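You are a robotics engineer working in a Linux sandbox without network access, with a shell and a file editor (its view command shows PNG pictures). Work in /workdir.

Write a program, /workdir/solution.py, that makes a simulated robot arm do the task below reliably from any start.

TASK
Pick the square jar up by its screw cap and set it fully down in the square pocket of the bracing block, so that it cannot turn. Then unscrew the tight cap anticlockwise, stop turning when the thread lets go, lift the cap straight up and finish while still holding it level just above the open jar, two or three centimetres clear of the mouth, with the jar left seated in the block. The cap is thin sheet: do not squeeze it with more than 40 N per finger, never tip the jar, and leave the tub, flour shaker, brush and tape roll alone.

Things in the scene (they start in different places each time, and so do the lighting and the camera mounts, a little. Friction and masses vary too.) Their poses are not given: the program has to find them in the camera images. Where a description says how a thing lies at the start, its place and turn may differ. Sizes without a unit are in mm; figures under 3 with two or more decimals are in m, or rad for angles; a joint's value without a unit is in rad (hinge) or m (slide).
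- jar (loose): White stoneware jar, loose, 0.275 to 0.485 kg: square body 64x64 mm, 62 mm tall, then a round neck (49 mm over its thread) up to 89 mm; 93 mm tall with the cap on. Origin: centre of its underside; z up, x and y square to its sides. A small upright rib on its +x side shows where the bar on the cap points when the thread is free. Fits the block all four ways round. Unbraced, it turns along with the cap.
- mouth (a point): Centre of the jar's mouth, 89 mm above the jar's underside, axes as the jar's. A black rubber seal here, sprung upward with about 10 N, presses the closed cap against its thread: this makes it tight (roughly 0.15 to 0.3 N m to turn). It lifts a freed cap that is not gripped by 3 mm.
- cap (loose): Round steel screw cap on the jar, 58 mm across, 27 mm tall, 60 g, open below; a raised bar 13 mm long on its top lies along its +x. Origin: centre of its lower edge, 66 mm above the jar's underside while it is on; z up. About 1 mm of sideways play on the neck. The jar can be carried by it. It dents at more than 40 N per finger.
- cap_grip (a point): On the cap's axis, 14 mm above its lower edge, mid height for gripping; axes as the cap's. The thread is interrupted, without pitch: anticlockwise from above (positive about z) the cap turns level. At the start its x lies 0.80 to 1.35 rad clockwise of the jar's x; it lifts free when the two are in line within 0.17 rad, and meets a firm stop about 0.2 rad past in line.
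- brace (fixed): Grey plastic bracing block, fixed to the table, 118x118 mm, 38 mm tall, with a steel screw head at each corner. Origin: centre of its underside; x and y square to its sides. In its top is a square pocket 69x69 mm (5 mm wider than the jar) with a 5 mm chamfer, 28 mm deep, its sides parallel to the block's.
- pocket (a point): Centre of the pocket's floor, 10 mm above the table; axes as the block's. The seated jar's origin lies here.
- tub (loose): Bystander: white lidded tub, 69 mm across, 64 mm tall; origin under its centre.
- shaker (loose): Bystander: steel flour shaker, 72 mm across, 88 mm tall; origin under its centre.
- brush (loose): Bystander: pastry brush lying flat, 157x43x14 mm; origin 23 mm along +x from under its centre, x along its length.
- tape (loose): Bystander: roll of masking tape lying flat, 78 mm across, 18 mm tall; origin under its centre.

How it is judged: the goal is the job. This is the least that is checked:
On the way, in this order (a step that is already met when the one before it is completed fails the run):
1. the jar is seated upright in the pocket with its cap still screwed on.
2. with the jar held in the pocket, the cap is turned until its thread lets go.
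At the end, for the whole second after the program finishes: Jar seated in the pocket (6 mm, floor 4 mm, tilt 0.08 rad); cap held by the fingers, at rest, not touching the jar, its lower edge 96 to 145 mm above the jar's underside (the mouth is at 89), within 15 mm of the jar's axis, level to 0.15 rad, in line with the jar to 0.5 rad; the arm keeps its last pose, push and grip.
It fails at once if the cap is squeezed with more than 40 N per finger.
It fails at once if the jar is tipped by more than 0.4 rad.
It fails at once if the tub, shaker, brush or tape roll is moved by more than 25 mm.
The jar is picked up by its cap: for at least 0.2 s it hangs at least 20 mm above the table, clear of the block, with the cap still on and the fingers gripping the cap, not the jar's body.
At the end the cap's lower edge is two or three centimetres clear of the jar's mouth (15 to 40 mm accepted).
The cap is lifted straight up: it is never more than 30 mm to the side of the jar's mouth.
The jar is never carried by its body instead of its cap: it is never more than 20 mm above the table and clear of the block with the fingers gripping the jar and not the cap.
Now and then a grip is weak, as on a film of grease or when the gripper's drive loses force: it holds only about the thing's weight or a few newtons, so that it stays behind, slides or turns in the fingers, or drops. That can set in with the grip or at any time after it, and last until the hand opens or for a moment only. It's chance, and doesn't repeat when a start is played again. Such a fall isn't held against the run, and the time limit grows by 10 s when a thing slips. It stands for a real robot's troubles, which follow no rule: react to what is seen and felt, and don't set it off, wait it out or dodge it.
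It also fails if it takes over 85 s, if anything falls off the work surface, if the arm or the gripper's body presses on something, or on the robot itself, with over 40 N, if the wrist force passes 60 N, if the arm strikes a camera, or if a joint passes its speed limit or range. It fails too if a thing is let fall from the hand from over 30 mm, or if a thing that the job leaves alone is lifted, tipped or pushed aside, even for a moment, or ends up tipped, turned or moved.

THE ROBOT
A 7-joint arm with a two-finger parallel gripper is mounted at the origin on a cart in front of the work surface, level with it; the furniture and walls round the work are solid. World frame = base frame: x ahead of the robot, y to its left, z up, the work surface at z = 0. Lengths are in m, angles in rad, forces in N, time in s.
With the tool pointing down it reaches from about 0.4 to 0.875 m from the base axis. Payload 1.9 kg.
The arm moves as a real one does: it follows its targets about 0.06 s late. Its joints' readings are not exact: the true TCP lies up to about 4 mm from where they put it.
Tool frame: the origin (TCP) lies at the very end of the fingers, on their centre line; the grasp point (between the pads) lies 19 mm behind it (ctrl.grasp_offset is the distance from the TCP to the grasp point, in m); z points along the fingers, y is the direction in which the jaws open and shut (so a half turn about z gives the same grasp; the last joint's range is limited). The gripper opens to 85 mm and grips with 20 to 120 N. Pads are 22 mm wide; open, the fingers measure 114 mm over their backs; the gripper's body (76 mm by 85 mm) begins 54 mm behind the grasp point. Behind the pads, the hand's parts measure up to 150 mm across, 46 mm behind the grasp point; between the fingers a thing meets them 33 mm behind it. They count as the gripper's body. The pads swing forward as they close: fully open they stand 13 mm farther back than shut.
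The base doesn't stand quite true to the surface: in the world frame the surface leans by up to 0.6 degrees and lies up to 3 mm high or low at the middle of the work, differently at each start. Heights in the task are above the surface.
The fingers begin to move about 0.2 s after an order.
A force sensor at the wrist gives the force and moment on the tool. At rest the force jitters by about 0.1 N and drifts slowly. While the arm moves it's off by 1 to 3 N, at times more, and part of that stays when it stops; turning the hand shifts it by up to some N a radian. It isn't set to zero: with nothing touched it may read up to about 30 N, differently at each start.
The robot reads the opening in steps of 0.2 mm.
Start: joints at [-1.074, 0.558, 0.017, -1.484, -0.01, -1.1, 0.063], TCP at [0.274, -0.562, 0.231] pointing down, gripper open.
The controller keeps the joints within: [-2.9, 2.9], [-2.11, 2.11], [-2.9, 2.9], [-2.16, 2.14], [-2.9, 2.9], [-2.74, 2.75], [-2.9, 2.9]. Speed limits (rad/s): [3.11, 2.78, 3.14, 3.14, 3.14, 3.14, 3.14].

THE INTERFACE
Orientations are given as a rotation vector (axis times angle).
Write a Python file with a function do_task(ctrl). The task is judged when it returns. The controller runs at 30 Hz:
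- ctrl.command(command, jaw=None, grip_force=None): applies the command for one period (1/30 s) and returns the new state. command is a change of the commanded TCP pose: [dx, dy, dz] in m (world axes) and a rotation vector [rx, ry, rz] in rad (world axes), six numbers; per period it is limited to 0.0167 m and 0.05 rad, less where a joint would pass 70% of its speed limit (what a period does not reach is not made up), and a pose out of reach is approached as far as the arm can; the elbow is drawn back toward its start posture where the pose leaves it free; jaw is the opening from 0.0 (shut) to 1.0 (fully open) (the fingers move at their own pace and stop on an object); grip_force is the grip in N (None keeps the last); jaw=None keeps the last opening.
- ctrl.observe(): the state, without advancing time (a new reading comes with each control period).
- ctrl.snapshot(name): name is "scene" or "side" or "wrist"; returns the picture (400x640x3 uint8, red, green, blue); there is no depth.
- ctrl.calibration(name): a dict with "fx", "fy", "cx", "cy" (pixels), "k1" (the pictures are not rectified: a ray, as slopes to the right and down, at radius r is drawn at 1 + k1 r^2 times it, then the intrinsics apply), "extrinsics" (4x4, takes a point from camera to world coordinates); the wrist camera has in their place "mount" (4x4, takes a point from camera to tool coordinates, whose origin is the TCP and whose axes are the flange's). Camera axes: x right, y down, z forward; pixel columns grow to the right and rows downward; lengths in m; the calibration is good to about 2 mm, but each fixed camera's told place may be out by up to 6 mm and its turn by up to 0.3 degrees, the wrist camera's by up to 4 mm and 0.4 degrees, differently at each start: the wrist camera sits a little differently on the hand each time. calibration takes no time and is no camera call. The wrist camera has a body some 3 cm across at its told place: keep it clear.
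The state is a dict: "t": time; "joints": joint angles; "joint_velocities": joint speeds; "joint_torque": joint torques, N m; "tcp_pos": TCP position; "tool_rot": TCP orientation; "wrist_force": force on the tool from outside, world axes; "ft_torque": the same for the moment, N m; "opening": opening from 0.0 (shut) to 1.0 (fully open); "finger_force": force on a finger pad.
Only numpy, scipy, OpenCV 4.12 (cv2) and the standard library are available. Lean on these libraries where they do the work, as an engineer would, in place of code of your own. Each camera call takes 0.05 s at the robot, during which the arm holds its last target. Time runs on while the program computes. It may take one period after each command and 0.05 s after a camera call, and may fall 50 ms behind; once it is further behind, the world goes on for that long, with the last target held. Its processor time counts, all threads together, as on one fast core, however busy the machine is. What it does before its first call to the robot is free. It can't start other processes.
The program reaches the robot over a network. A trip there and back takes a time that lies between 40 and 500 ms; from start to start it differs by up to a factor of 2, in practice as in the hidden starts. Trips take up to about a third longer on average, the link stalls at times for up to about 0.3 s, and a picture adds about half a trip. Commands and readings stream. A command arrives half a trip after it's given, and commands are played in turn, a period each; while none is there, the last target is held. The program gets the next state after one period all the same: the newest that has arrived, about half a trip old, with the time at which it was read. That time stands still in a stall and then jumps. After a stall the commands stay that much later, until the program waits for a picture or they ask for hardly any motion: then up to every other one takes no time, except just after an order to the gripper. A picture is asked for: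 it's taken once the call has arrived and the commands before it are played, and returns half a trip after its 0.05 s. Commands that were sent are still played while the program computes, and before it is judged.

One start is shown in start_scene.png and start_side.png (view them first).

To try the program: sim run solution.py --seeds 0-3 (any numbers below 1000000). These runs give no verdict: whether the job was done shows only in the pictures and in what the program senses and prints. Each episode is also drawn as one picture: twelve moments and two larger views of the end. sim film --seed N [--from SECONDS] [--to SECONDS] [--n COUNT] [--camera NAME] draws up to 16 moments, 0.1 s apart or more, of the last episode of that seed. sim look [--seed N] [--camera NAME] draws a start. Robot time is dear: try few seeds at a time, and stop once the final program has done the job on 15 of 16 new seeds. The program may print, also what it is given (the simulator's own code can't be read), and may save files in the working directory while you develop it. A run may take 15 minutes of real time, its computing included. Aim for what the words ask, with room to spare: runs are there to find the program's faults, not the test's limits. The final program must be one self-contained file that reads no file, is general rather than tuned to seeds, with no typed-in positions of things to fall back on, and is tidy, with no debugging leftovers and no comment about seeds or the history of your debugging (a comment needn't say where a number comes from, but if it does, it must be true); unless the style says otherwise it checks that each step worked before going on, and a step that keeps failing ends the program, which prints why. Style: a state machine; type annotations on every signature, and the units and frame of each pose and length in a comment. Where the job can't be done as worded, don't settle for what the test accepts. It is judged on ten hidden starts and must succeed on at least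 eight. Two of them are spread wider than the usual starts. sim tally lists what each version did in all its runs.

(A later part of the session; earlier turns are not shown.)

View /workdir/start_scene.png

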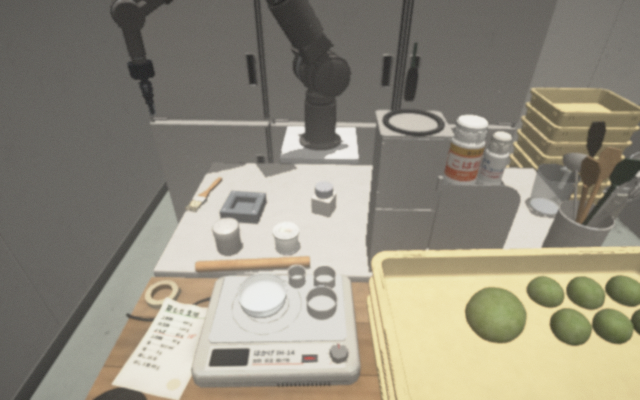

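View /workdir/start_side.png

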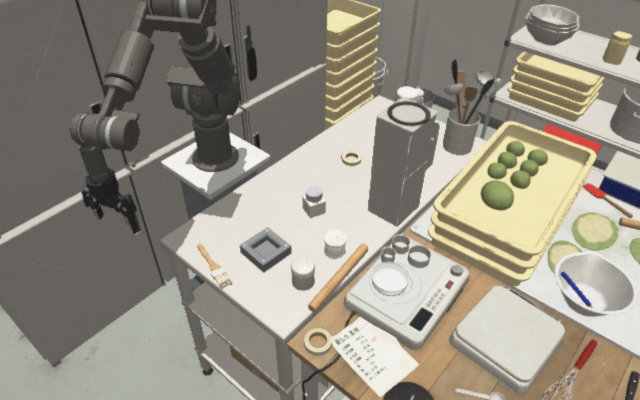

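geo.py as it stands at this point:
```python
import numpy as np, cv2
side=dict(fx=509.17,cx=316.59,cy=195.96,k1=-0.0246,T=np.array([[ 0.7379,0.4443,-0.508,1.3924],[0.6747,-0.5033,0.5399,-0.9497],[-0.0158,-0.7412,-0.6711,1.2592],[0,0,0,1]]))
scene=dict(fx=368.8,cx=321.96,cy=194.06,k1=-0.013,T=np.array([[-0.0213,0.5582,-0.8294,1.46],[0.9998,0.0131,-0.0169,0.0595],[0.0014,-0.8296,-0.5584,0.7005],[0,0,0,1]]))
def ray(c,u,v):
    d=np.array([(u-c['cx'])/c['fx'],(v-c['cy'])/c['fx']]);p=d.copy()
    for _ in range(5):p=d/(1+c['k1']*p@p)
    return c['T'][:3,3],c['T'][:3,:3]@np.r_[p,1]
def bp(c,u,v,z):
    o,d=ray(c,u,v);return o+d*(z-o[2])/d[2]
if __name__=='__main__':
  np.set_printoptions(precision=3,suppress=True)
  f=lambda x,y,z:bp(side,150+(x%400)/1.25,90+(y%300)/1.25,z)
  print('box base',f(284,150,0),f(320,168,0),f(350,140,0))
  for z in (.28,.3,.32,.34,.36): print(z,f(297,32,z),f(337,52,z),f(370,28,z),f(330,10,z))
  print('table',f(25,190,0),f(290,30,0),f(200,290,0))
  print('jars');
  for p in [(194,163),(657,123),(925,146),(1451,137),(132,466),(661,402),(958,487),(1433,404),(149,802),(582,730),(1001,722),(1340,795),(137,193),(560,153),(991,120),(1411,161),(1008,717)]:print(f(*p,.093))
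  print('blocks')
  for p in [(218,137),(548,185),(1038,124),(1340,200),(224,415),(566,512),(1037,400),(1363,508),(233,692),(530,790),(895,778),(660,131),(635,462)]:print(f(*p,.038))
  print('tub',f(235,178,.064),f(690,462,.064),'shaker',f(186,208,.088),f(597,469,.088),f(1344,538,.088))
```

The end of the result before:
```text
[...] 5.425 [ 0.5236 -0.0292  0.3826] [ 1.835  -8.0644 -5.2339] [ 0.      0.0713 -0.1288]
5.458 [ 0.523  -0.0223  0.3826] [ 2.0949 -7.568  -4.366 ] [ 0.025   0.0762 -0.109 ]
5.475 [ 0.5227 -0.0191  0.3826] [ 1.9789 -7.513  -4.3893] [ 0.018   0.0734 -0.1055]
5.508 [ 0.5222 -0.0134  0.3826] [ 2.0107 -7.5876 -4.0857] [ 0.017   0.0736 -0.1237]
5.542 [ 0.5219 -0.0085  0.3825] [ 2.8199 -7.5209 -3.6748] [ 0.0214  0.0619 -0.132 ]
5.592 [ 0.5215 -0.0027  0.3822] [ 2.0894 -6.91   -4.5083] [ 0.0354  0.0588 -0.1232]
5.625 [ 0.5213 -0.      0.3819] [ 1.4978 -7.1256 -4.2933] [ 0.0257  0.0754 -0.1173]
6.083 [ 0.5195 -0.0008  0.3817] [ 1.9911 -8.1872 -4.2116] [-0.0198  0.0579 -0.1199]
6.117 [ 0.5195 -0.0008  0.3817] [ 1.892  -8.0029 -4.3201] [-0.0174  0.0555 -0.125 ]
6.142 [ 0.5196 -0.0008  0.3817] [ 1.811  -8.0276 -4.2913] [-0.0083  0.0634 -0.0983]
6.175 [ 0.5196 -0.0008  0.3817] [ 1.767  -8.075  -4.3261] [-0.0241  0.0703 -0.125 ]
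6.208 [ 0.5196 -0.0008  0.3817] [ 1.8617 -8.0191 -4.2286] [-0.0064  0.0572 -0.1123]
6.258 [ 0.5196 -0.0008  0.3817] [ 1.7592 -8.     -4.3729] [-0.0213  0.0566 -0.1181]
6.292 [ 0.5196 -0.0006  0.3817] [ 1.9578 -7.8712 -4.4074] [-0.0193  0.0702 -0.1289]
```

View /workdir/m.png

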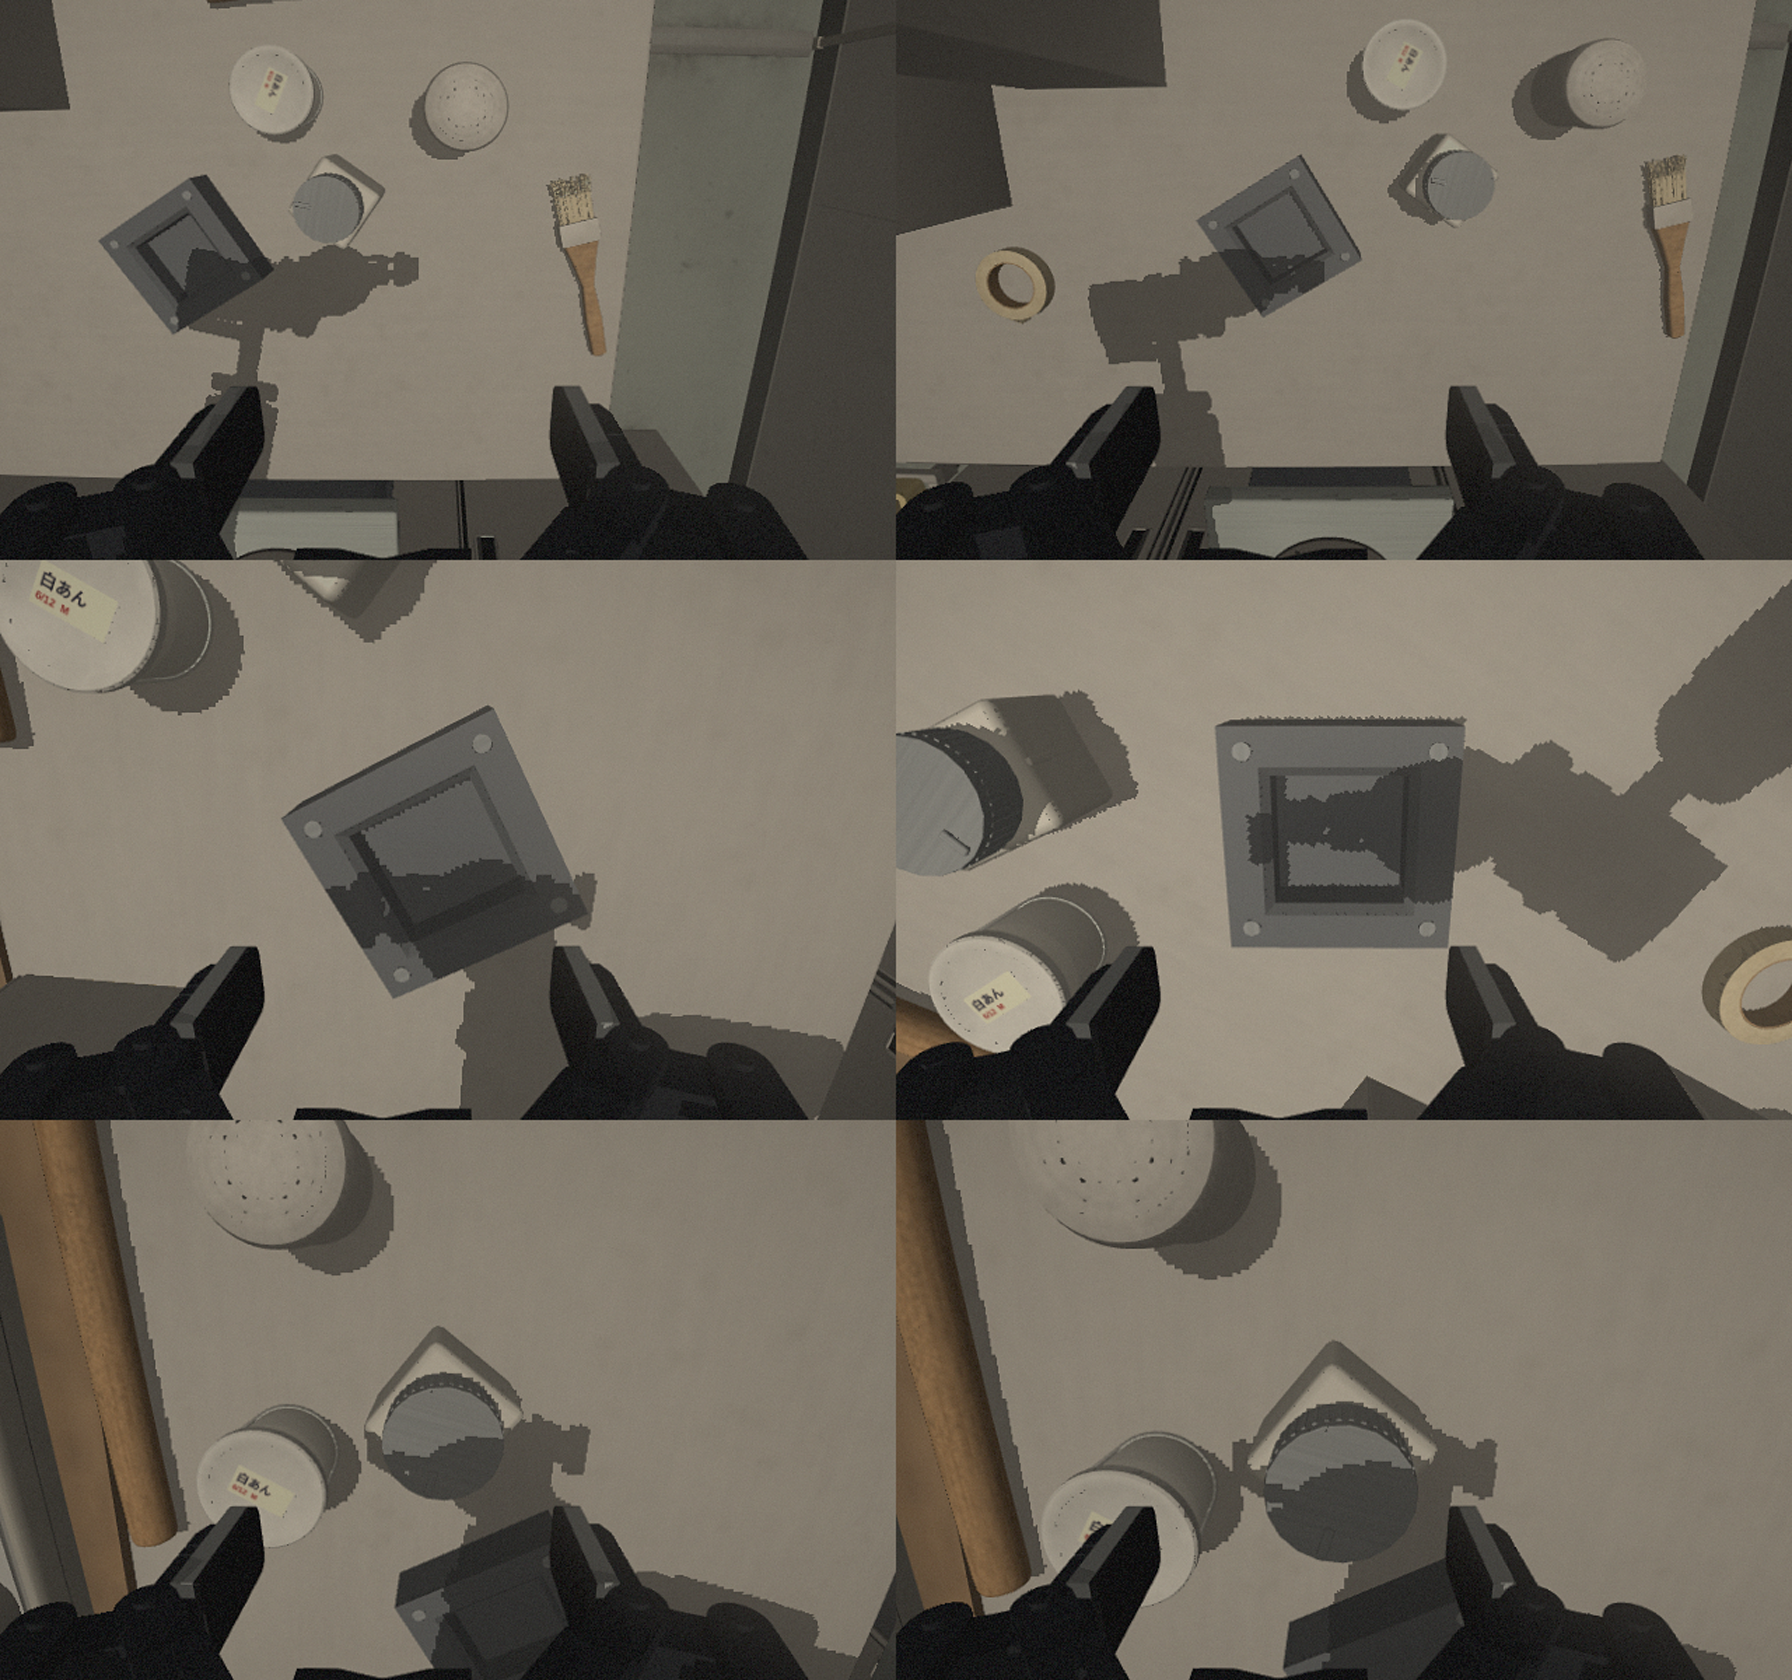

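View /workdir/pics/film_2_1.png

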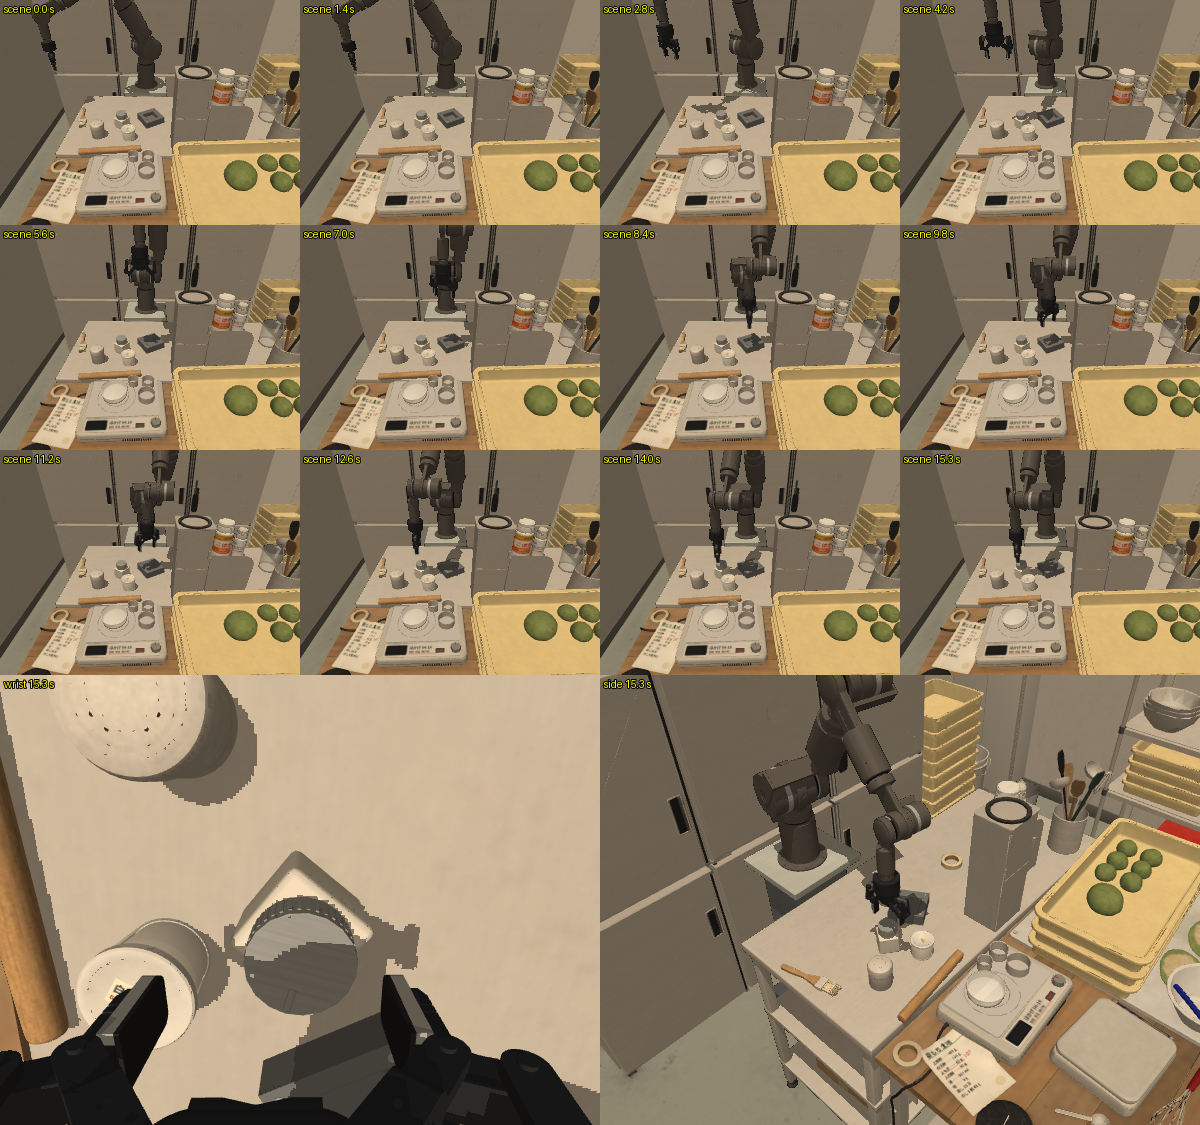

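```bash
cd /workdir; cat > t1.py <<'E'
import cv2,numpy as np,pickle
from geo import *
from scipy.spatial.transform import Rotation as R
np.set_printoptions(precision=4,suppress=True,linewidth=200)
cal,sh,log=pickle.load(open('data/p1_359.915.pkl','rb'))
def cam(i):
    n,im,s=sh[i];c=dict(cal[n])
    if n=='wrist':
        T=np.eye(4);T[:3,:3]=R.from_rotvec(s['tool_rot']).as_matrix();T[:3,3]=s['tcp_pos'];c['T']=T@c['mount']
    else:c['T']=c['extrinsics']
    return c
def proj(c,P):
    q=(P-c['T'][:3,3])@c['T'][:3,:3];p=q[...,:2]/q[...,2:];p=p*(1+c['k1']*(p**2).sum(-1,keepdims=True));return p*c['fx']+[c['cx'],c['cy']]
print(bp(cam(2),69/1.4,109/1.4,0),bp(cam(3),270/1.4,86/1.4,0),bp(cam(3),263/1.4,0,0),bp(cam(3),132/1.4,89/1.4,0))
f=lambda x,y:(150+x/4,40+y/4)
for p in[(906,672),(1022,742),(1112,660)]:print(bp(cam(0),*f(*p),0))
for z in(.36,.38,.39,.40):print(z,[bp(cam(0),*f(*p),z)[:2] for p in[(942,305),(1083,372),(1183,290)]])
c=dict(cal['wrist']);c['T']=c['mount']
for u,v in[(231/1.4,386/1.4),(258/1.4,386/1.4),(556/1.4,386/1.4),(579/1.4,386/1.4)]:
    o,d=ray(c,u,v);print([o+d*(z-o[2])/d[2] for z in(0,-.013)])
def rect(i,x,y,z,h,res):
    g=np.arange(-h,h,res);X,Y=np.meshgrid(x+g,y+g);uv=proj(cam(i),np.dstack([X,Y,0*X+z])).astype('f4')
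    return cv2.remap(sh[i][1][:,:,::-1],uv,None,cv2.INTER_CUBIC)
cv2.imwrite('m.png',np.vstack([np.hstack([rect(i,.502,.037,.038,.09,.0003) for i in(3,4,5)]),np.hstack([rect(i,.562,-.123,.093,.06,.0002) for i in(2,6,7)])]))
E
python3 t1.py
```

View /workdir/m.png

```text
[0.6335 0.1627 0.    ] [0.6327 0.1583 0.    ] [0.7092 0.1578 0.    ] [0.6322 0.2969 0.    ]
[0.6436 0.158  0.    ]
[0.7719 0.1544 0.    ]
[0.7727 0.293  0.    ]
0.36 [array([0.6214, 0.1966]), array([0.7567, 0.1932]), array([0.7532, 0.3407])]
0.38 [array([0.6386, 0.1711]), array([0.7708, 0.1677]), array([0.7674, 0.312 ])]
0.39 [array([0.6472, 0.1583]), array([0.7779, 0.155 ]), array([0.7745, 0.2976])]
0.4 [array([0.6557, 0.1456]), array([0.785 , 0.1423]), array([0.7816, 0.2833])]
[array([-0.0009, -0.0598,  0.    ]), array([ 0.0065, -0.0536, -0.013 ])]
[array([-0.0008, -0.051 ,  0.    ]), array([ 0.0066, -0.0456, -0.013 ])]
[array([-0.0006,  0.0444,  0.    ]), array([ 0.0068,  0.041 , -0.013 ])]
[array([-0.0007,  0.0518, -0.    ]), array([ 0.0067,  0.0477, -0.013 ])]
```

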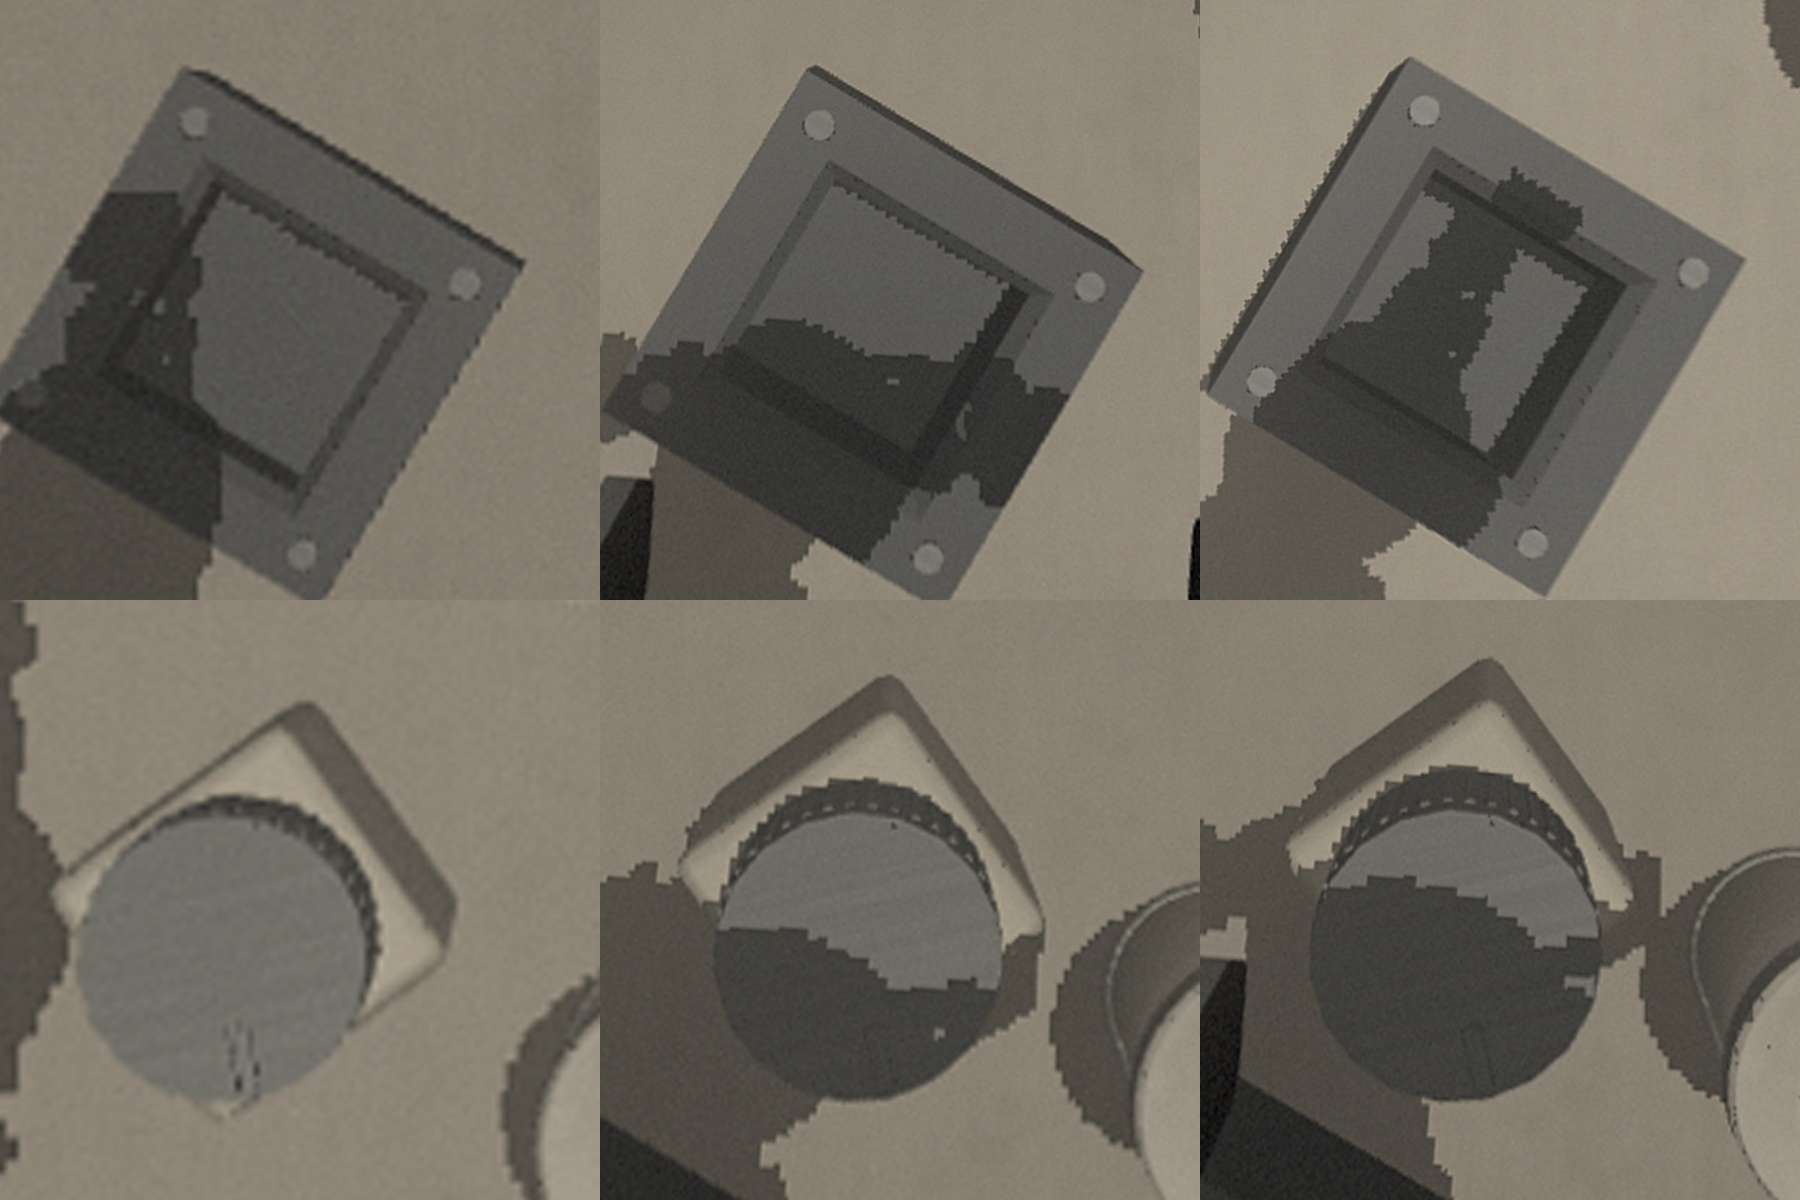

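```bash
cd /workdir; cat > part_vision.py <<'E'
"""Seat a square jar in a bracing block by its cap, unscrew the cap and hold it over the jar.

Units are m, rad, N and s. Poses are in the world (base) frame unless a comment says otherwise.
A "pose" of a thing is [x, y, z, yaw] of its origin. The hand always points down; its "yaw" is
the heading of the tool's x axis, the side on which the wrist camera sits.
"""
from __future__ import annotations

from collections import Counter
from dataclasses import dataclass
from enum import Enum, auto
from typing import Any, Callable

import cv2
import numpy as np
from scipy.optimize import least_squares
from scipy.spatial.transform import Rotation

Array = np.ndarray
QUARTER = np.pi / 2

# Sizes of the things (m); heights are above each thing's own underside.
JAR_HALF, JAR_SHOULDER, JAR_MOUTH = 0.032, 0.062, 0.089
CAP_RADIUS, CAP_BOTTOM, CAP_TOP = 0.0288, 0.066, 0.093
BLOCK_HALF, BLOCK_TOP, CHAMFER_HALF, POCKET_FLOOR = 0.059, 0.038, 0.0395, 0.010
SCREW_OFFSET, SCREW_RADIUS = 0.047, 0.0045
BYSTANDERS = ((0.0345, 0.064), (0.036, 0.080))  # radius and rim height of the tub and the shaker


# ------------------------------------------------------------------------------------ geometry

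def wrap(angle: float, period: float = 2 * np.pi) -> float:
    """The angle (rad) brought to within half a period of zero."""
    return (angle + period / 2) % period - period / 2


def spin(yaw: float) -> Array:
    """Rotation matrix for a turn (rad) about the vertical."""
    c, s = np.cos(yaw), np.sin(yaw)
    return np.array([[c, -s, 0.0], [s, c, 0.0], [0.0, 0.0, 1.0]])


def rigid(position: Array, rotvec: Array) -> Array:
    """4x4 transform from a position (m) and a rotation vector (rad)."""
    matrix = np.eye(4)
    matrix[:3, :3] = Rotation.from_rotvec(rotvec).as_matrix()
    matrix[:3, 3] = position
    return matrix


# -------------------------------------------------------------------------------------- vision

@dataclass
class Outline:
    """Level edges on top of a thing, in the thing's own frame."""
    points: Array    # N x 3 (m)
    normals: Array   # N x 3, level unit vectors across the edge
    square: bool     # whether its yaw can be seen (up to quarter turns)

    @property
    def height(self) -> float:
        return float(self.points[0, 2])

    def placed(self, pose: Array) -> tuple[Array, Array]:
        """Points (m) and normals in the world frame with the thing at the pose."""
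        turn = spin(pose[3])
        return self.points @ turn.T + pose[:3], self.normals @ turn.T


def ring(radius: float, height: float, count: int = 72, centre: tuple[float, float] = (0, 0)) -> Outline:
    """A level circle; lengths in m, in the thing's own frame."""
    angles = np.arange(count) * 2 * np.pi / count
    normals = np.c_[np.cos(angles), np.sin(angles), np.zeros(count)]
    return Outline(normals * radius + [*centre, height], normals, False)


def block_outline() -> Outline:
    """The block's top: outer edge, edge of the chamfer and the four screw heads."""
    screw = ring(SCREW_RADIUS, BLOCK_TOP + 0.001, 10, (SCREW_OFFSET, SCREW_OFFSET))
    sides = [[half, along, BLOCK_TOP] for half, count in ((BLOCK_HALF, 24), (CHAMFER_HALF, 14))
             for along in np.linspace(-0.92, 0.92, count) * half]
    points = np.vstack([sides, screw.points])
    normals = np.vstack([[[1.0, 0.0, 0.0]] * len(sides), screw.normals])
    turns = [spin(k * QUARTER).T for k in range(4)]
    return Outline(np.vstack([points @ t for t in turns]), np.vstack([normals @ t for t in turns]), True)


BLOCK = block_outline()
CAP = ring(CAP_RADIUS, CAP_TOP)


class Camera:
    """The wrist camera's model, with a correction to its told mount."""
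    MOUNT_SPREAD = np.array([0.0025] * 3 + [0.004] * 3)  # expected error: m and rad, tool frame

    def __init__(self, calibration: dict[str, Any]) -> None:
        self.focal = np.array([calibration["fx"], calibration["fy"]])   # pixels
        self.centre = np.array([calibration["cx"], calibration["cy"]])  # pixels
        self.k1 = float(calibration["k1"])
        self.told = np.array(calibration["mount"])                      # camera to tool
        self.mount = self.told.copy()

    def correct(self, change: Array) -> None:
        """Shift (m) and turn (rotation vector, rad) the told mount along the tool's axes."""
        self.mount[:3, 3] = self.told[:3, 3] + change[:3]
        self.mount[:3, :3] = Rotation.from_rotvec(change[3:]).as_matrix() @ self.told[:3, :3]

    def project(self, points: Array, tool: Array) -> Array:
        """Pixels of world points (m) with the tool at the given 4x4 pose."""
        eye = tool @ self.mount
        local = (points - eye[:3, 3]) @ eye[:3, :3]
        slopes = local[..., :2] / np.maximum(local[..., 2:], 1e-3)
        radius2 = np.minimum(slopes[..., :1] ** 2 + slopes[..., 1:] ** 2, 3.0)
        return slopes * (1 + self.k1 * radius2) * self.focal + self.centre


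class View:
    """A wrist picture in log brightness (edges then look alike in light and shade), and its pose."""

    def __init__(self, camera: Camera, picture: Array, tool: Array, gap: float) -> None:
        """tool: 4x4 tool-to-world transform; gap: distance between the pads (m)."""
        self.camera, self.tool = camera, tool
        self.image = cv2.GaussianBlur(np.log(picture.astype(np.float32) + 12.0), (0, 0), 0.8)
        self.clear = np.zeros(picture.shape[:2], np.float32)  # 1 where the hand hides nothing
        self.clear[3:-3, 3:-3] = 1.0
        for side in (-1, 1):
            finger = np.array([[x, side * y, z] for x in (-0.015, 0.015)  # m, tool frame
                               for y, z in ((gap / 2 - 0.004, -0.004), (gap / 2 + 0.016, -0.004),
                                            (gap / 2 - 0.004, -0.07), (0.085, -0.07))])
            hull = cv2.convexHull(camera.project(finger, np.eye(4)).astype(np.int32))
            cv2.fillConvexPoly(self.clear, hull, 0.0)

    @property
    def eye(self) -> Array:
        """Position of the camera (m, world)."""
        return (self.tool @ self.camera.mount)[:3, 3]

    def project(self, points: Array) -> Array:
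        """Pixels of world points (m)."""
        return self.camera.project(points, self.tool)

    def sample(self, pixels: Array) -> tuple[Array, Array]:
        """Log colours at an H x W x 2 array of pixels, and which of them can be seen."""
        pixels = pixels.astype(np.float32)
        return (cv2.remap(self.image, pixels, None, cv2.INTER_LINEAR, borderMode=cv2.BORDER_REPLICATE),
                cv2.remap(self.clear, pixels, None, cv2.INTER_NEAREST) > 0.5)


def search(views: list[View], outline: Outline, centre: Array, reach: Array, cell: float,
           count: int = 1) -> list[tuple[float, Array]]:
    """The best (score, pose) matches of an outline, by edge directions in a top view.

    centre: x, y, z of the origin's expected place (m, world); reach: half the x and y size of the
    region to search (m); cell: grid size (m). Scores go up to 1.
    """
    pad = int(np.linalg.norm(outline.points[:, :2], axis=1).max() / cell) + 2
    xs, ys = (centre[i] + cell * np.arange(-n, n + 1) for i, n in enumerate((reach / cell).astype(int) + pad))
    grid = np.dstack([*np.meshgrid(xs, ys), np.full((len(ys), len(xs)), centre[2] + outline.height)])
    field, seen = np.zeros((2, len(ys), len(xs)), np.float32), np.zeros(grid.shape[:2], np.float32)
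    for view in views:
        top, visible = view.sample(view.project(grid))
        gx, gy = cv2.Sobel(top, -1, 1, 0, scale=1 / 8), cv2.Sobel(top, -1, 0, 1, scale=1 / 8)
        xx, yy, xy = (np.einsum("ijk,ijk->ij", a, b) for a, b in ((gx, gx), (gy, gy), (gx, gy)))
        field += np.array([xx - yy, 2 * xy]) * (visible / (xx + yy + 0.025 ** 2))  # doubled angle
        seen += visible
    field /= np.maximum(seen, 1)

    yaws = np.arange(0, QUARTER, QUARTER / 24) if outline.square else np.zeros(1)
    scores = []
    for yaw in yaws:
        points, normals = outline.placed(np.array([0, 0, 0, yaw]))
        columns, rows = (np.round(points[:, :2] / cell).astype(int) + pad).T
        doubled = 2 * np.arctan2(normals[:, 1], normals[:, 0])
        score = 0
        for layer, weights in zip(field, (np.cos(doubled), np.sin(doubled))):
            template = np.zeros((2 * pad + 1, 2 * pad + 1), np.float32)
            np.add.at(template, (rows, columns), weights / len(points))
            score = score + cv2.matchTemplate(layer, template, cv2.TM_CCORR)
        scores.append(score)
    best, which = np.max(scores, axis=0), np.argmax(scores, axis=0)

    matches = []
    for _ in range(count):
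        _, score, _, (column, row) = cv2.minMaxLoc(best)
        matches.append((score, np.array([xs[column + pad], ys[row + pad], centre[2], yaws[which[row, column]]])))
        cv2.circle(best, (column, row), pad, -1.0, -1)
    return matches


@dataclass
class Edges:
    """Where the points of an outline were found in one view."""
    view: View
    index: Array    # which points of the outline
    pixels: Array   # where each was found
    across: Array   # unit vectors across the edge, in the picture
    visible: int    # how many of the outline's points were in sight

    def errors(self, outline: Outline, pose: Array) -> Array:
        """Distances (pixels) from the found edges to the outline at the pose."""
        drawn = self.view.project(outline.placed(pose)[0][self.index])
        return np.sum((drawn - self.pixels) * self.across, axis=1)


def find_edges(view: View, outline: Outline, pose: Array, window: float) -> Edges:
    """The clearest edge within about `window` pixels of each point of the outline at the pose."""
    points, normals = outline.placed(pose)
    pixels = view.project(points)
    along = view.project(points + 1e-4 * np.cross([0, 0, 1], normals)) - pixels
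    along /= np.linalg.norm(along, axis=1, keepdims=True)
    across = along[:, ::-1] * [1, -1]
    offsets = np.arange(-window - 1.5, window + 1.6, 0.25)
    lines = pixels[:, None] + offsets[None, :, None] * across[:, None]
    samples = [view.sample(lines + shift * along[:, None]) for shift in (-1.5, 0.0, 1.5)]
    profile, visible = np.mean([s[0] for s in samples], axis=0), samples[1][1].all(axis=1)
    slope = np.linalg.norm(profile[:, 4:] - profile[:, :-4], axis=2)
    offsets, inner = offsets[3:-3], slope[:, 1:-1]
    peaks = (inner >= slope[:, :-2]) & (inner > slope[:, 2:]) & (inner > 0.025)
    merit = peaks * np.sqrt(inner) * np.exp(-0.5 * (offsets / window) ** 2)
    index = np.flatnonzero(visible & peaks.any(axis=1))
    found = pixels + offsets[merit.argmax(axis=1), None] * across
    return Edges(view, index, found[index], across[index], int(visible.sum()))


def fit(views: list[View], outline: Outline, guess: Array, calibrate: bool = False) -> tuple[float, Array]:
    """Fit an outline near a guessed pose; returns the share of its edges found, and the pose.

    With `calibrate` the camera's mount is corrected too, which takes views at different yaws.
    """
    camera = views[0].camera
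    starts = [max((search([view], outline, guess[:3] + [0, 0, dz], np.full(2, 0.016), 0.001)[0]
                   for dz in ((0.0,) if outline.square else (-0.012, -0.006, 0.0, 0.006))),
                  key=lambda match: match[0])[1] for view in views]
    for start in starts:
        start[3] = starts[0][3] + wrap(start[3] - starts[0][3], QUARTER)
    origin = np.mean(starts, axis=0)
    spread = np.r_[0.05, 0.05, 0.02, 0.5, Camera.MOUNT_SPREAD if calibrate else []]

    def residuals(values: Array, edges: list[Edges]) -> Array:
        change = values * spread
        if calibrate:
            camera.correct(change[4:])
        return np.concatenate([e.errors(outline, origin + change[:4]) for e in edges] + [values])

    def loss(squares: Array) -> Array:
        """Cauchy loss on the edges; plain squares on the priors, which stand last."""
        rho = np.array([np.log1p(squares), 1 / (1 + squares), -1 / (1 + squares) ** 2])
        rho[:, -len(spread):] = 4 * np.array([squares[-len(spread):], np.ones(len(spread)), np.zeros(len(spread))])
        return rho

    values = np.zeros(len(spread))
    for window in (3.5, 2.5, 1.5):
        edges = [find_edges(view, outline, start, window) for view, start in zip(views, starts)]
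        values = least_squares(residuals, values, loss=loss, f_scale=0.6, args=(edges,), max_nfev=25, ftol=1e-4).x
        starts = [origin + values[:4] * spread[:4]] * len(views)
    errors = residuals(values, edges)[:-len(spread)]
    share = np.sum(np.abs(errors) < 1.2) / max(sum(e.visible for e in edges), len(outline.points) / 2)
    return float(share), starts[0]


def jar_yaw(views: list[View], jar: Array) -> tuple[float, float]:
    """How clearly the square body shows under a cap, and its yaw (rad, up to quarter turns).

    jar: x, y, z of the jar's origin (m, world). Each yaw is scored by the steps in brightness
    across the lines where the body's foot and shoulder would then lie.
    """
    yaws = np.arange(-np.pi, np.pi, QUARTER / 90)
    out = np.c_[np.cos(yaws), np.sin(yaws), np.zeros(len(yaws))]
    along = np.cross([0, 0, 1], out)[:, None, None] * np.linspace(-0.024, 0.024, 25)[:, None]
    total = np.zeros(len(yaws))
    for view in views:
        facing = out @ (view.eye - jar[:3]) > JAR_HALF
        for height, shown in ((0.001, facing), (JAR_SHOULDER - 0.002, True)):
            distances = JAR_HALF + np.arange(-0.0035, 0.0036, 0.0005)
            points = jar[:3] + [0, 0, height] + out[:, None, None] * distances[:, None, None] + along
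            colours, visible = view.sample(view.project(points).reshape(len(yaws), -1, 2))
            colours, visible = colours.reshape(points.shape), visible.reshape(points.shape[:3])
            middle = points[:, len(distances) // 2]
            visible = visible.all(axis=1)
            for level in jar[2] + np.linspace(CAP_BOTTOM, CAP_TOP, 4):
                ray = middle + (view.eye - middle) * (level - jar[2] - height) / (view.eye[2] - jar[2] - height)
                visible &= np.linalg.norm(ray[..., :2] - jar[:2], axis=-1) > CAP_RADIUS + 0.0015
            steps = colours[:, 2:] - colours[:, :-2]
            steps /= np.sqrt(np.linalg.norm(steps, axis=-1, keepdims=True) * 0.3 + 0.01)
            strength = np.linalg.norm((steps * visible[:, None, :, None]).mean(axis=2), axis=-1)
            total += shown * strength.max(axis=1) ** 2
    total = total.reshape(4, -1).sum(axis=0)
    total = sum(np.roll(total, k) * w for k, w in zip(range(-2, 3), (1, 2, 3, 2, 1))) / 9
    return float(total.max() / (np.median(total) + 0.02)), wrap(float(yaws[total.argmax()]), QUARTER)
E
cat > t2.py <<'E'
from part_vision import *
import pickle,time
np.set_printoptions(precision=4,suppress=True,linewidth=200)
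cv2.setNumThreads(1)
cal,sh,log=pickle.load(open('data/p1_359.915.pkl','rb'))
cam=Camera(cal['wrist']);V=[View(cam,im,rigid(s['tcp_pos'],s['tool_rot']),.085) for n,im,s in sh[2:]]
t=time.time()
for o in (BLOCK,CAP,*[ring(*b) for b in BYSTANDERS],ring(.036,.07),ring(.036,.075),ring(.036,.085)):
    print(search(V[:2],o,np.array([.53,-.04,0]),np.array([.23,.4]),.002,3),time.time()-t)
b=np.array([.502,.037,0,0]);j=np.array([.562,-.123,0,0])
for v in ([V[2]],[V[3]],V[2:4]):print(fit(v,BLOCK,b),time.time()-t)
print(fit(V[2:4],BLOCK,b,True),cam.mount[:3,3]-cam.told[:3,3],Rotation.from_matrix(cam.mount[:3,:3]@cam.told[:3,:3].T).as_rotvec(),time.time()-t)
for v in ([V[0]],[V[1]],[V[4]],[V[5]],V[4:6]):
    q,p=fit(v,CAP,j);print(q,p,time.time()-t,jar_yaw(v,p),time.time()-t)
cv2.imwrite('m.png',(np.exp(V[5].image)*(.5+V[5].clear[...,None]))[...,::-1].clip(0,255).astype('u1'))
E
python3 t2.py
```

View /workdir/m.png

```text
[(0.6878606081008911, array([0.488 , 0.05  , 0.    , 0.5236])), (0.24637837707996368, array([0.574, 0.252, 0.   , 0.   ])), (0.1897142231464386, array([0.454 , 0.344 , 0.    , 0.1963]))] 0.18302130699157715
[(0.8006479740142822, array([0.46 , 0.284, 0.   , 0.   ])), (0.7294961214065552, array([ 0.548, -0.114,  0.   ,  0.   ])), (0.50748610496521, array([ 0.634, -0.23 ,  0.   ,  0.   ]))] 0.22272300720214844
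[(0.8958153128623962, array([ 0.646, -0.066,  0.   ,  0.   ])), (0.8493282198905945, array([0.448, 0.312, 0.   , 0.   ])), (0.6038423180580139, array([ 0.632, -0.232,  0.   ,  0.   ]))] 0.2591214179992676
[(0.7333080768585205, array([0.452, 0.298, 0.   , 0.   ])), (0.7148290872573853, array([ 0.628, -0.232,  0.   ,  0.   ])), (0.5812851190567017, array([ 0.642, -0.064,  0.   ,  0.   ]))] 0.29857897758483887
[(0.8420750498771667, array([ 0.644, -0.066,  0.   ,  0.   ])), (0.7384521961212158, array([0.448, 0.306, 0.   , 0.   ])), (0.6611049175262451, array([ 0.632, -0.234,  0.   ,  0.   ]))] 0.3387417793273926
[(0.7401333451271057, array([0.45 , 0.302, 0.   , 0.   ])), (0.7102404832839966, array([ 0.628, -0.234,  0.   ,  0.   ])), (0.6977723240852356, array([ 0.644, -0.066,  0.   ,  0.   ]))] 0.37811923027038574
[(0.6946466565132141, array([0.458, 0.29 , 0.   , 0.   ])), (0.6476739048957825, array([ 0.63 , -0.232,  0.   ,  0.   ])), (0.5102251768112183, array([ 0.64 , -0.066,  0.   ,  0.   ]))] 0.41451120376586914
(0.9333333333333333, array([0.494 , 0.0486, 0.0014, 0.5386])) 0.5250072479248047
(0.9891304347826086, array([0.495 , 0.0449, 0.0004, 0.5404])) 0.6302859783172607
(0.6114130434782609, array([0.4952, 0.0451, 0.0001, 0.5404])) 0.8450014591217041
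(0.9560439560439561, array([0.4913, 0.0461, 0.0007, 0.5401])) [0.0021 0.0026 0.    ] [-0.0009  0.0013 -0.0005] 1.079477310180664
0.8888888888888888 [ 0.5488 -0.1142 -0.0005 -0.0038] 1.1070473194122314 (9.330942722976726, -0.6108652381980262) 1.1555860042572021
0.9722222222222222 [ 0.549  -0.1174 -0.0018  0.    ] 1.1785552501678467 (4.7227905135948, -0.6283185307179693) 1.2273268699645996
0.9722222222222222 [ 0.5508 -0.1138 -0.001  -0.0002] 1.2501220703125 (13.501175803885726, -0.6108652381980262) 1.298813819885254
1.0 [ 0.5503 -0.1152  0.0014 -0.0002] 1.3233585357666016 (15.774161300742678, -0.6283185307179693) 1.3801336288452148
0.9097222222222222 [ 0.5505 -0.1147  0.0007 -0.0022] 1.4257559776306152 (16.64864281191322, -0.6108652381980262) 1.5296216011047363
```

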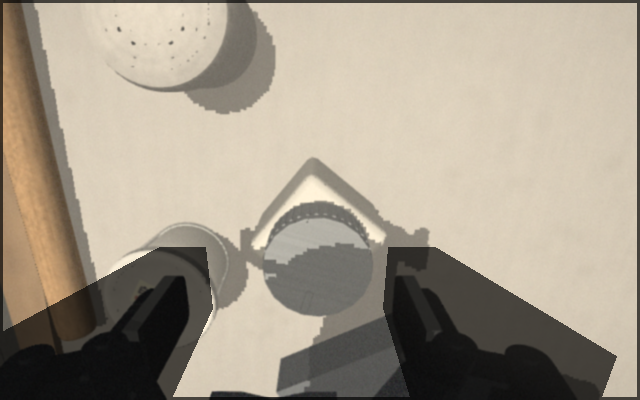

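```bash
cd /workdir; cat > part_arm.py <<'E'


# -------------------------------------------------------------------------------------- motion

PERIOD = 1 / 30      # s
FULL_GAP = 0.085     # m between the open pads
BUMP_FORCE = 25.0    # N; an unplanned contact this hard stops a move


class Failure(Exception):
    """The job cannot go on; the message says why."""


class Arm:
    """Moves the downward-pointing hand and keeps the newest readings."""

    def __init__(self, ctrl: Any) -> None:
        self.ctrl = ctrl
        self.camera = Camera(ctrl.calibration("wrist"))
        self.state = ctrl.observe()
        self.rotation = Rotation.from_rotvec(self.state["tool_rot"])  # commanded
        heading = self.rotation.apply([1, 0, 0])
        self.target = np.r_[self.state["tcp_pos"], np.arctan2(heading[1], heading[0])]  # commanded x, y, z, yaw
        self.free_force = np.array(self.state["wrist_force"])  # N, world: read with nothing touched

    @property
    def pose(self) -> Array:
        """Measured x, y, z (m, world) and yaw (rad) of the TCP."""
        heading = Rotation.from_rotvec(self.state["tool_rot"]).apply([1, 0, 0])
        return np.r_[self.state["tcp_pos"], self.target[3] + wrap(np.arctan2(heading[1], heading[0]) - self.target[3])]

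    @property
    def gap(self) -> float:
        """Distance between the pads (m)."""
        return float(self.state["opening"]) * FULL_GAP

    @property
    def wrench(self) -> Array:
        """Raw force (N) and moment (N m) on the tool, world axes."""
        return np.r_[self.state["wrist_force"], self.state["ft_torque"]]

    def step(self, target: Array, jaw: float | None = None, grip_force: float | None = None) -> None:
        """Command x, y, z (m, world) and yaw (rad) of the TCP for one period."""
        rotation = Rotation.from_euler("xz", [np.pi, target[3]])
        change = np.r_[target[:3] - self.target[:3], (rotation * self.rotation.inv()).as_rotvec()]
        self.state = self.ctrl.command(change, jaw=jaw, grip_force=grip_force)
        self.target, self.rotation = np.array(target, float), rotation

    def hold(self, seconds: float) -> Array:
        """Keep the target; returns the mean wrench over that time."""
        readings = []
        for _ in range(round(seconds / PERIOD)):
            self.step(self.target)
            readings.append(self.wrench)
        return np.mean(readings, axis=0)

    def settle(self) -> None:
        """Wait until the readings show the arm at rest at its target."""
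        still = 0
        for _ in range(45):
            self.step(self.target)
            error = self.pose - self.target
            near = np.linalg.norm(error[:3]) < 0.004 and abs(error[3]) < 0.02
            still = still + 1 if near and np.abs(self.state["joint_velocities"]).max() < 0.02 else 0
            if still >= 4:
                return

    def move(self, goal: Array, speed: float = 0.25, go_on: Callable[[], bool] = lambda: True) -> bool:
        """Move straight to x, y, z (m, world) and yaw (rad) at a top speed (m/s).

        Returns False if it stopped on the way, at a bump or because go_on() said so.
        """
        start, change = self.target, np.asarray(goal) - self.target
        distance = np.linalg.norm(change[:3])
        seconds = max(1.5 * distance / speed, 1.5 * abs(change[3]) / 1.3, np.sqrt(6 * distance / 1.0), 0.2)
        for u in np.linspace(0, 1, int(seconds / PERIOD) + 2)[1:]:
            self.step(start + change * u * u * (3 - 2 * u))
            if np.linalg.norm(self.wrench[:3] - self.free_force) > BUMP_FORCE or not go_on():
                return False
        return True

    def jaws(self, opening: float, force: float) -> None:
        """Order the fingers (0 shut, 1 open; force in N) and wait until they have stopped."""
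        self.step(self.target, opening, force)
        gaps = [self.gap]
        for _ in range(75):
            self.step(self.target)
            gaps.append(self.gap)
            arrived = abs(self.gap - opening * FULL_GAP) < 0.002 or abs(self.gap - gaps[0]) > 0.004
            if arrived and len(gaps) > 12 and np.ptp(gaps[-10:]) < 0.0005:
                return

    def look(self) -> View:
        """Come to rest and take a wrist picture."""
        self.settle()
        picture = self.ctrl.snapshot("wrist")
        self.step(self.target)
        return View(self.camera, picture, rigid(self.state["tcp_pos"], self.state["tool_rot"]), self.gap)
E
cat > part_dbg.py <<'E'


import pickle as _pk, time as _tm
class _Rec:
    def __init__(s,c): s.c=c;s.log=[];s.shots=[];s.marks=[];s.grasp_offset=c.grasp_offset;s.cum=np.zeros(6)
    def calibration(s,n): return s.c.calibration(n)
    def observe(s): return s.c.observe()
    def command(s,cmd,jaw=None,grip_force=None):
        r=s.c.command(cmd,jaw=jaw,grip_force=grip_force);s.cum=s.cum+cmd;s.log.append(dict(r,cum=s.cum));return r
    def snapshot(s,n):
        im=s.c.snapshot(n);s.shots.append((im,len(s.log)));return im
_inner=do_task
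def do_task(ctrl):
    np.set_printoptions(precision=4,suppress=True,linewidth=200)
    r=_Rec(ctrl);cal=ctrl.calibration('wrist');k='%.3f'%cal['fx'];print('key',k)
    try:_inner(r)
    finally:
        print('max finger',max(l['finger_force'] for l in r.log))
        _pk.dump((cal,r.shots,r.log),open(f'/workdir/data/r_{k}.pkl','wb'))
E
cat > part_exp.py <<'E'
def do_task(ctrl):
    a=Arm(ctrl);A=lambda *x:np.array(x,float)
    def mark(n):print(n,len(ctrl.log),round(a.state['t'],2),a.pose-a.target,a.wrench,a.gap,a.state['finger_force'])
    a.move(A(.491,.046,.15,-1.2));v=[a.look()];a.move(A(.491,.046,.15,-2.4));v.append(a.look())
    q,b=fit(v,BLOCK,A(.491,.046,0,0),True);print(q,b)
    a.move(A(.549,-.115,.15,-1.5));v=[a.look()];q,j=fit(v,CAP,A(.549,-.115,0,0));c,j[3]=jar_yaw(v,j);print(q,c,j)
    a.move(A(*j[:2],j[2]+.067,-1.5),.1);a.settle();a.hold(.3);mark('open');a.look()
    a.jaws(0,30);mark('shut');a.look()
    a.move(a.target+[0,0,.052,0],.1);a.settle();a.hold(.3);mark('lifted')
    v=[a.look()];q,h=fit(v,CAP,j+[0,0,.052,0]);print(q,h,h-a.pose,jar_yaw(v,h))
    y=-1.5+wrap(b[3]-j[3],QUARTER)
    a.move(A(*b[:2],a.target[2],y),.15);v=[a.look()];q,h=fit(v,CAP,a.pose-[0,0,.067,0]);print(q,h,h-a.pose,jar_yaw(v,h))
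    a.move(a.target+[*(b[:2]-h[:2]),0,0]);a.settle();w=a.hold(.3);mark('hover')
    while a.target[2]>b[2]+.068 and a.wrench[2]-w[2]<12: a.step(a.target-[0,0,.0003,0])
    mark('touch');a.hold(1);mark('down')
    while a.wrench[2]-w[2]>7: a.step(a.target+[0,0,.00005,0])
    w=a.hold(.5);mark('start')
    for i in range(220):
        a.step(a.target+[0,0,0,.008])
        if abs(a.wrench[5]-w[5])>.6:break
    mark('stop');a.hold(.5);a.look();a.move(a.target-[0,0,0,.2]);a.hold(.5);a.look();mark('back')
    a.move(a.target+[0,0,.048,0],.03);a.hold(.7);mark('up');a.look()
E
cat part_vision.py part_arm.py part_exp.py part_dbg.py > dev.py; sim run dev.py --seeds 1
```

```text
seed 1: ran (48.54 s, 0.11 s of it while the program computed)
  peaks (forces smoothed over 0.04 s; joint_speed as a share of its limit): {'wrist_N': 34.67, 'joint_speed': 0.46}
  printed:
    key 359.915
    0.9554973821989529 [0.4921 0.0459 0.0012 0.5389]
    1.0 16.958354369297552 [ 0.5514 -0.1146 -0.0003 -0.6109]
    open 386 14.05 [-0.0005 -0.0003  0.0005 -0.    ] [ 1.2847 -9.5395 -4.4584  0.0262 -0.0186  0.0488] 0.0849741217798595 0.0
    shut 419 15.53 [-0.     -0.0003  0.0009 -0.0001] [-0.1152 -9.4323 -3.8766  0.0529  0.2803  0.0459] 0.05664941451990632 35.030668591934955
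    lifted 469 17.62 [ 0.0004 -0.0003  0.002   0.0002] [ 1.0716 -9.3713 -9.677   0.0363 -0.0013  0.0563] 0.05664941451990632 34.39009547961177
    1.0 [ 0.5519 -0.1153  0.053   0.    ] [ 0.0005 -0.0003 -0.0667  1.4999] (14.96767121558642, -0.6283185307179693)
    1.0 [0.4924 0.0455 0.053  0.    ] [ 0.0003 -0.0006 -0.0667  1.9234] (12.109671232976085, 0.5235987755982929)
    hover 561 21.43 [-0.0001 -0.0003  0.0009 -0.0002] [ 0.714  -9.7166 -9.4128  0.0223 -0.0307  0.105 ] 0.05664941451990632 34.384465174080105
    touch 713 26.49 [ 0.0004 -0.0003  0.0044  0.0002] [-0.4071 -8.428   3.5178  0.1949  0.2345  0.0977] 0.05664941451990632 35.80215834954288
    down 743 27.53 [ 0.0011 -0.0004  0.0019  0.0008] [-4.986  -8.4745 22.1425  0.1843  1.0336  0.0826] 0.05664941451990632 37.7478471150971
    start 899 32.73 [ 0.0004 -0.0003  0.0008  0.0003] [ 0.2719 -9.9417 -9.4116  0.0091 -0.0144  0.094 ] 0.05664941451990632 34.388746290060226
    stop 1099 39.39 [ 0.0003 -0.0006  0.001  -0.1211] [  2.3347 -10.9507  -5.4209  -0.4643  -0.093   -0.5889] 0.05664941451990632 34.792585408722516
    back 1187 43.34 [ 0.0002 -0.0007  0.001  -0.0006] [ 1.714  -8.7047 -4.7496  0.0148  0.0396 -0.0818] 0.05664941451990632 36.15552192321047
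    up 1281 46.47 [ 0.0001 -0.0004  0.0011 -0.0004] [ 1.6729 -8.7054 -4.5949  0.0149  0.0373 -0.0684] 0.05664941451990632 36.15865398198366
    max finger 38.50021506892517
seed 1 drawn, picture: /workdir/pics/film_3_1.png
1 run
```

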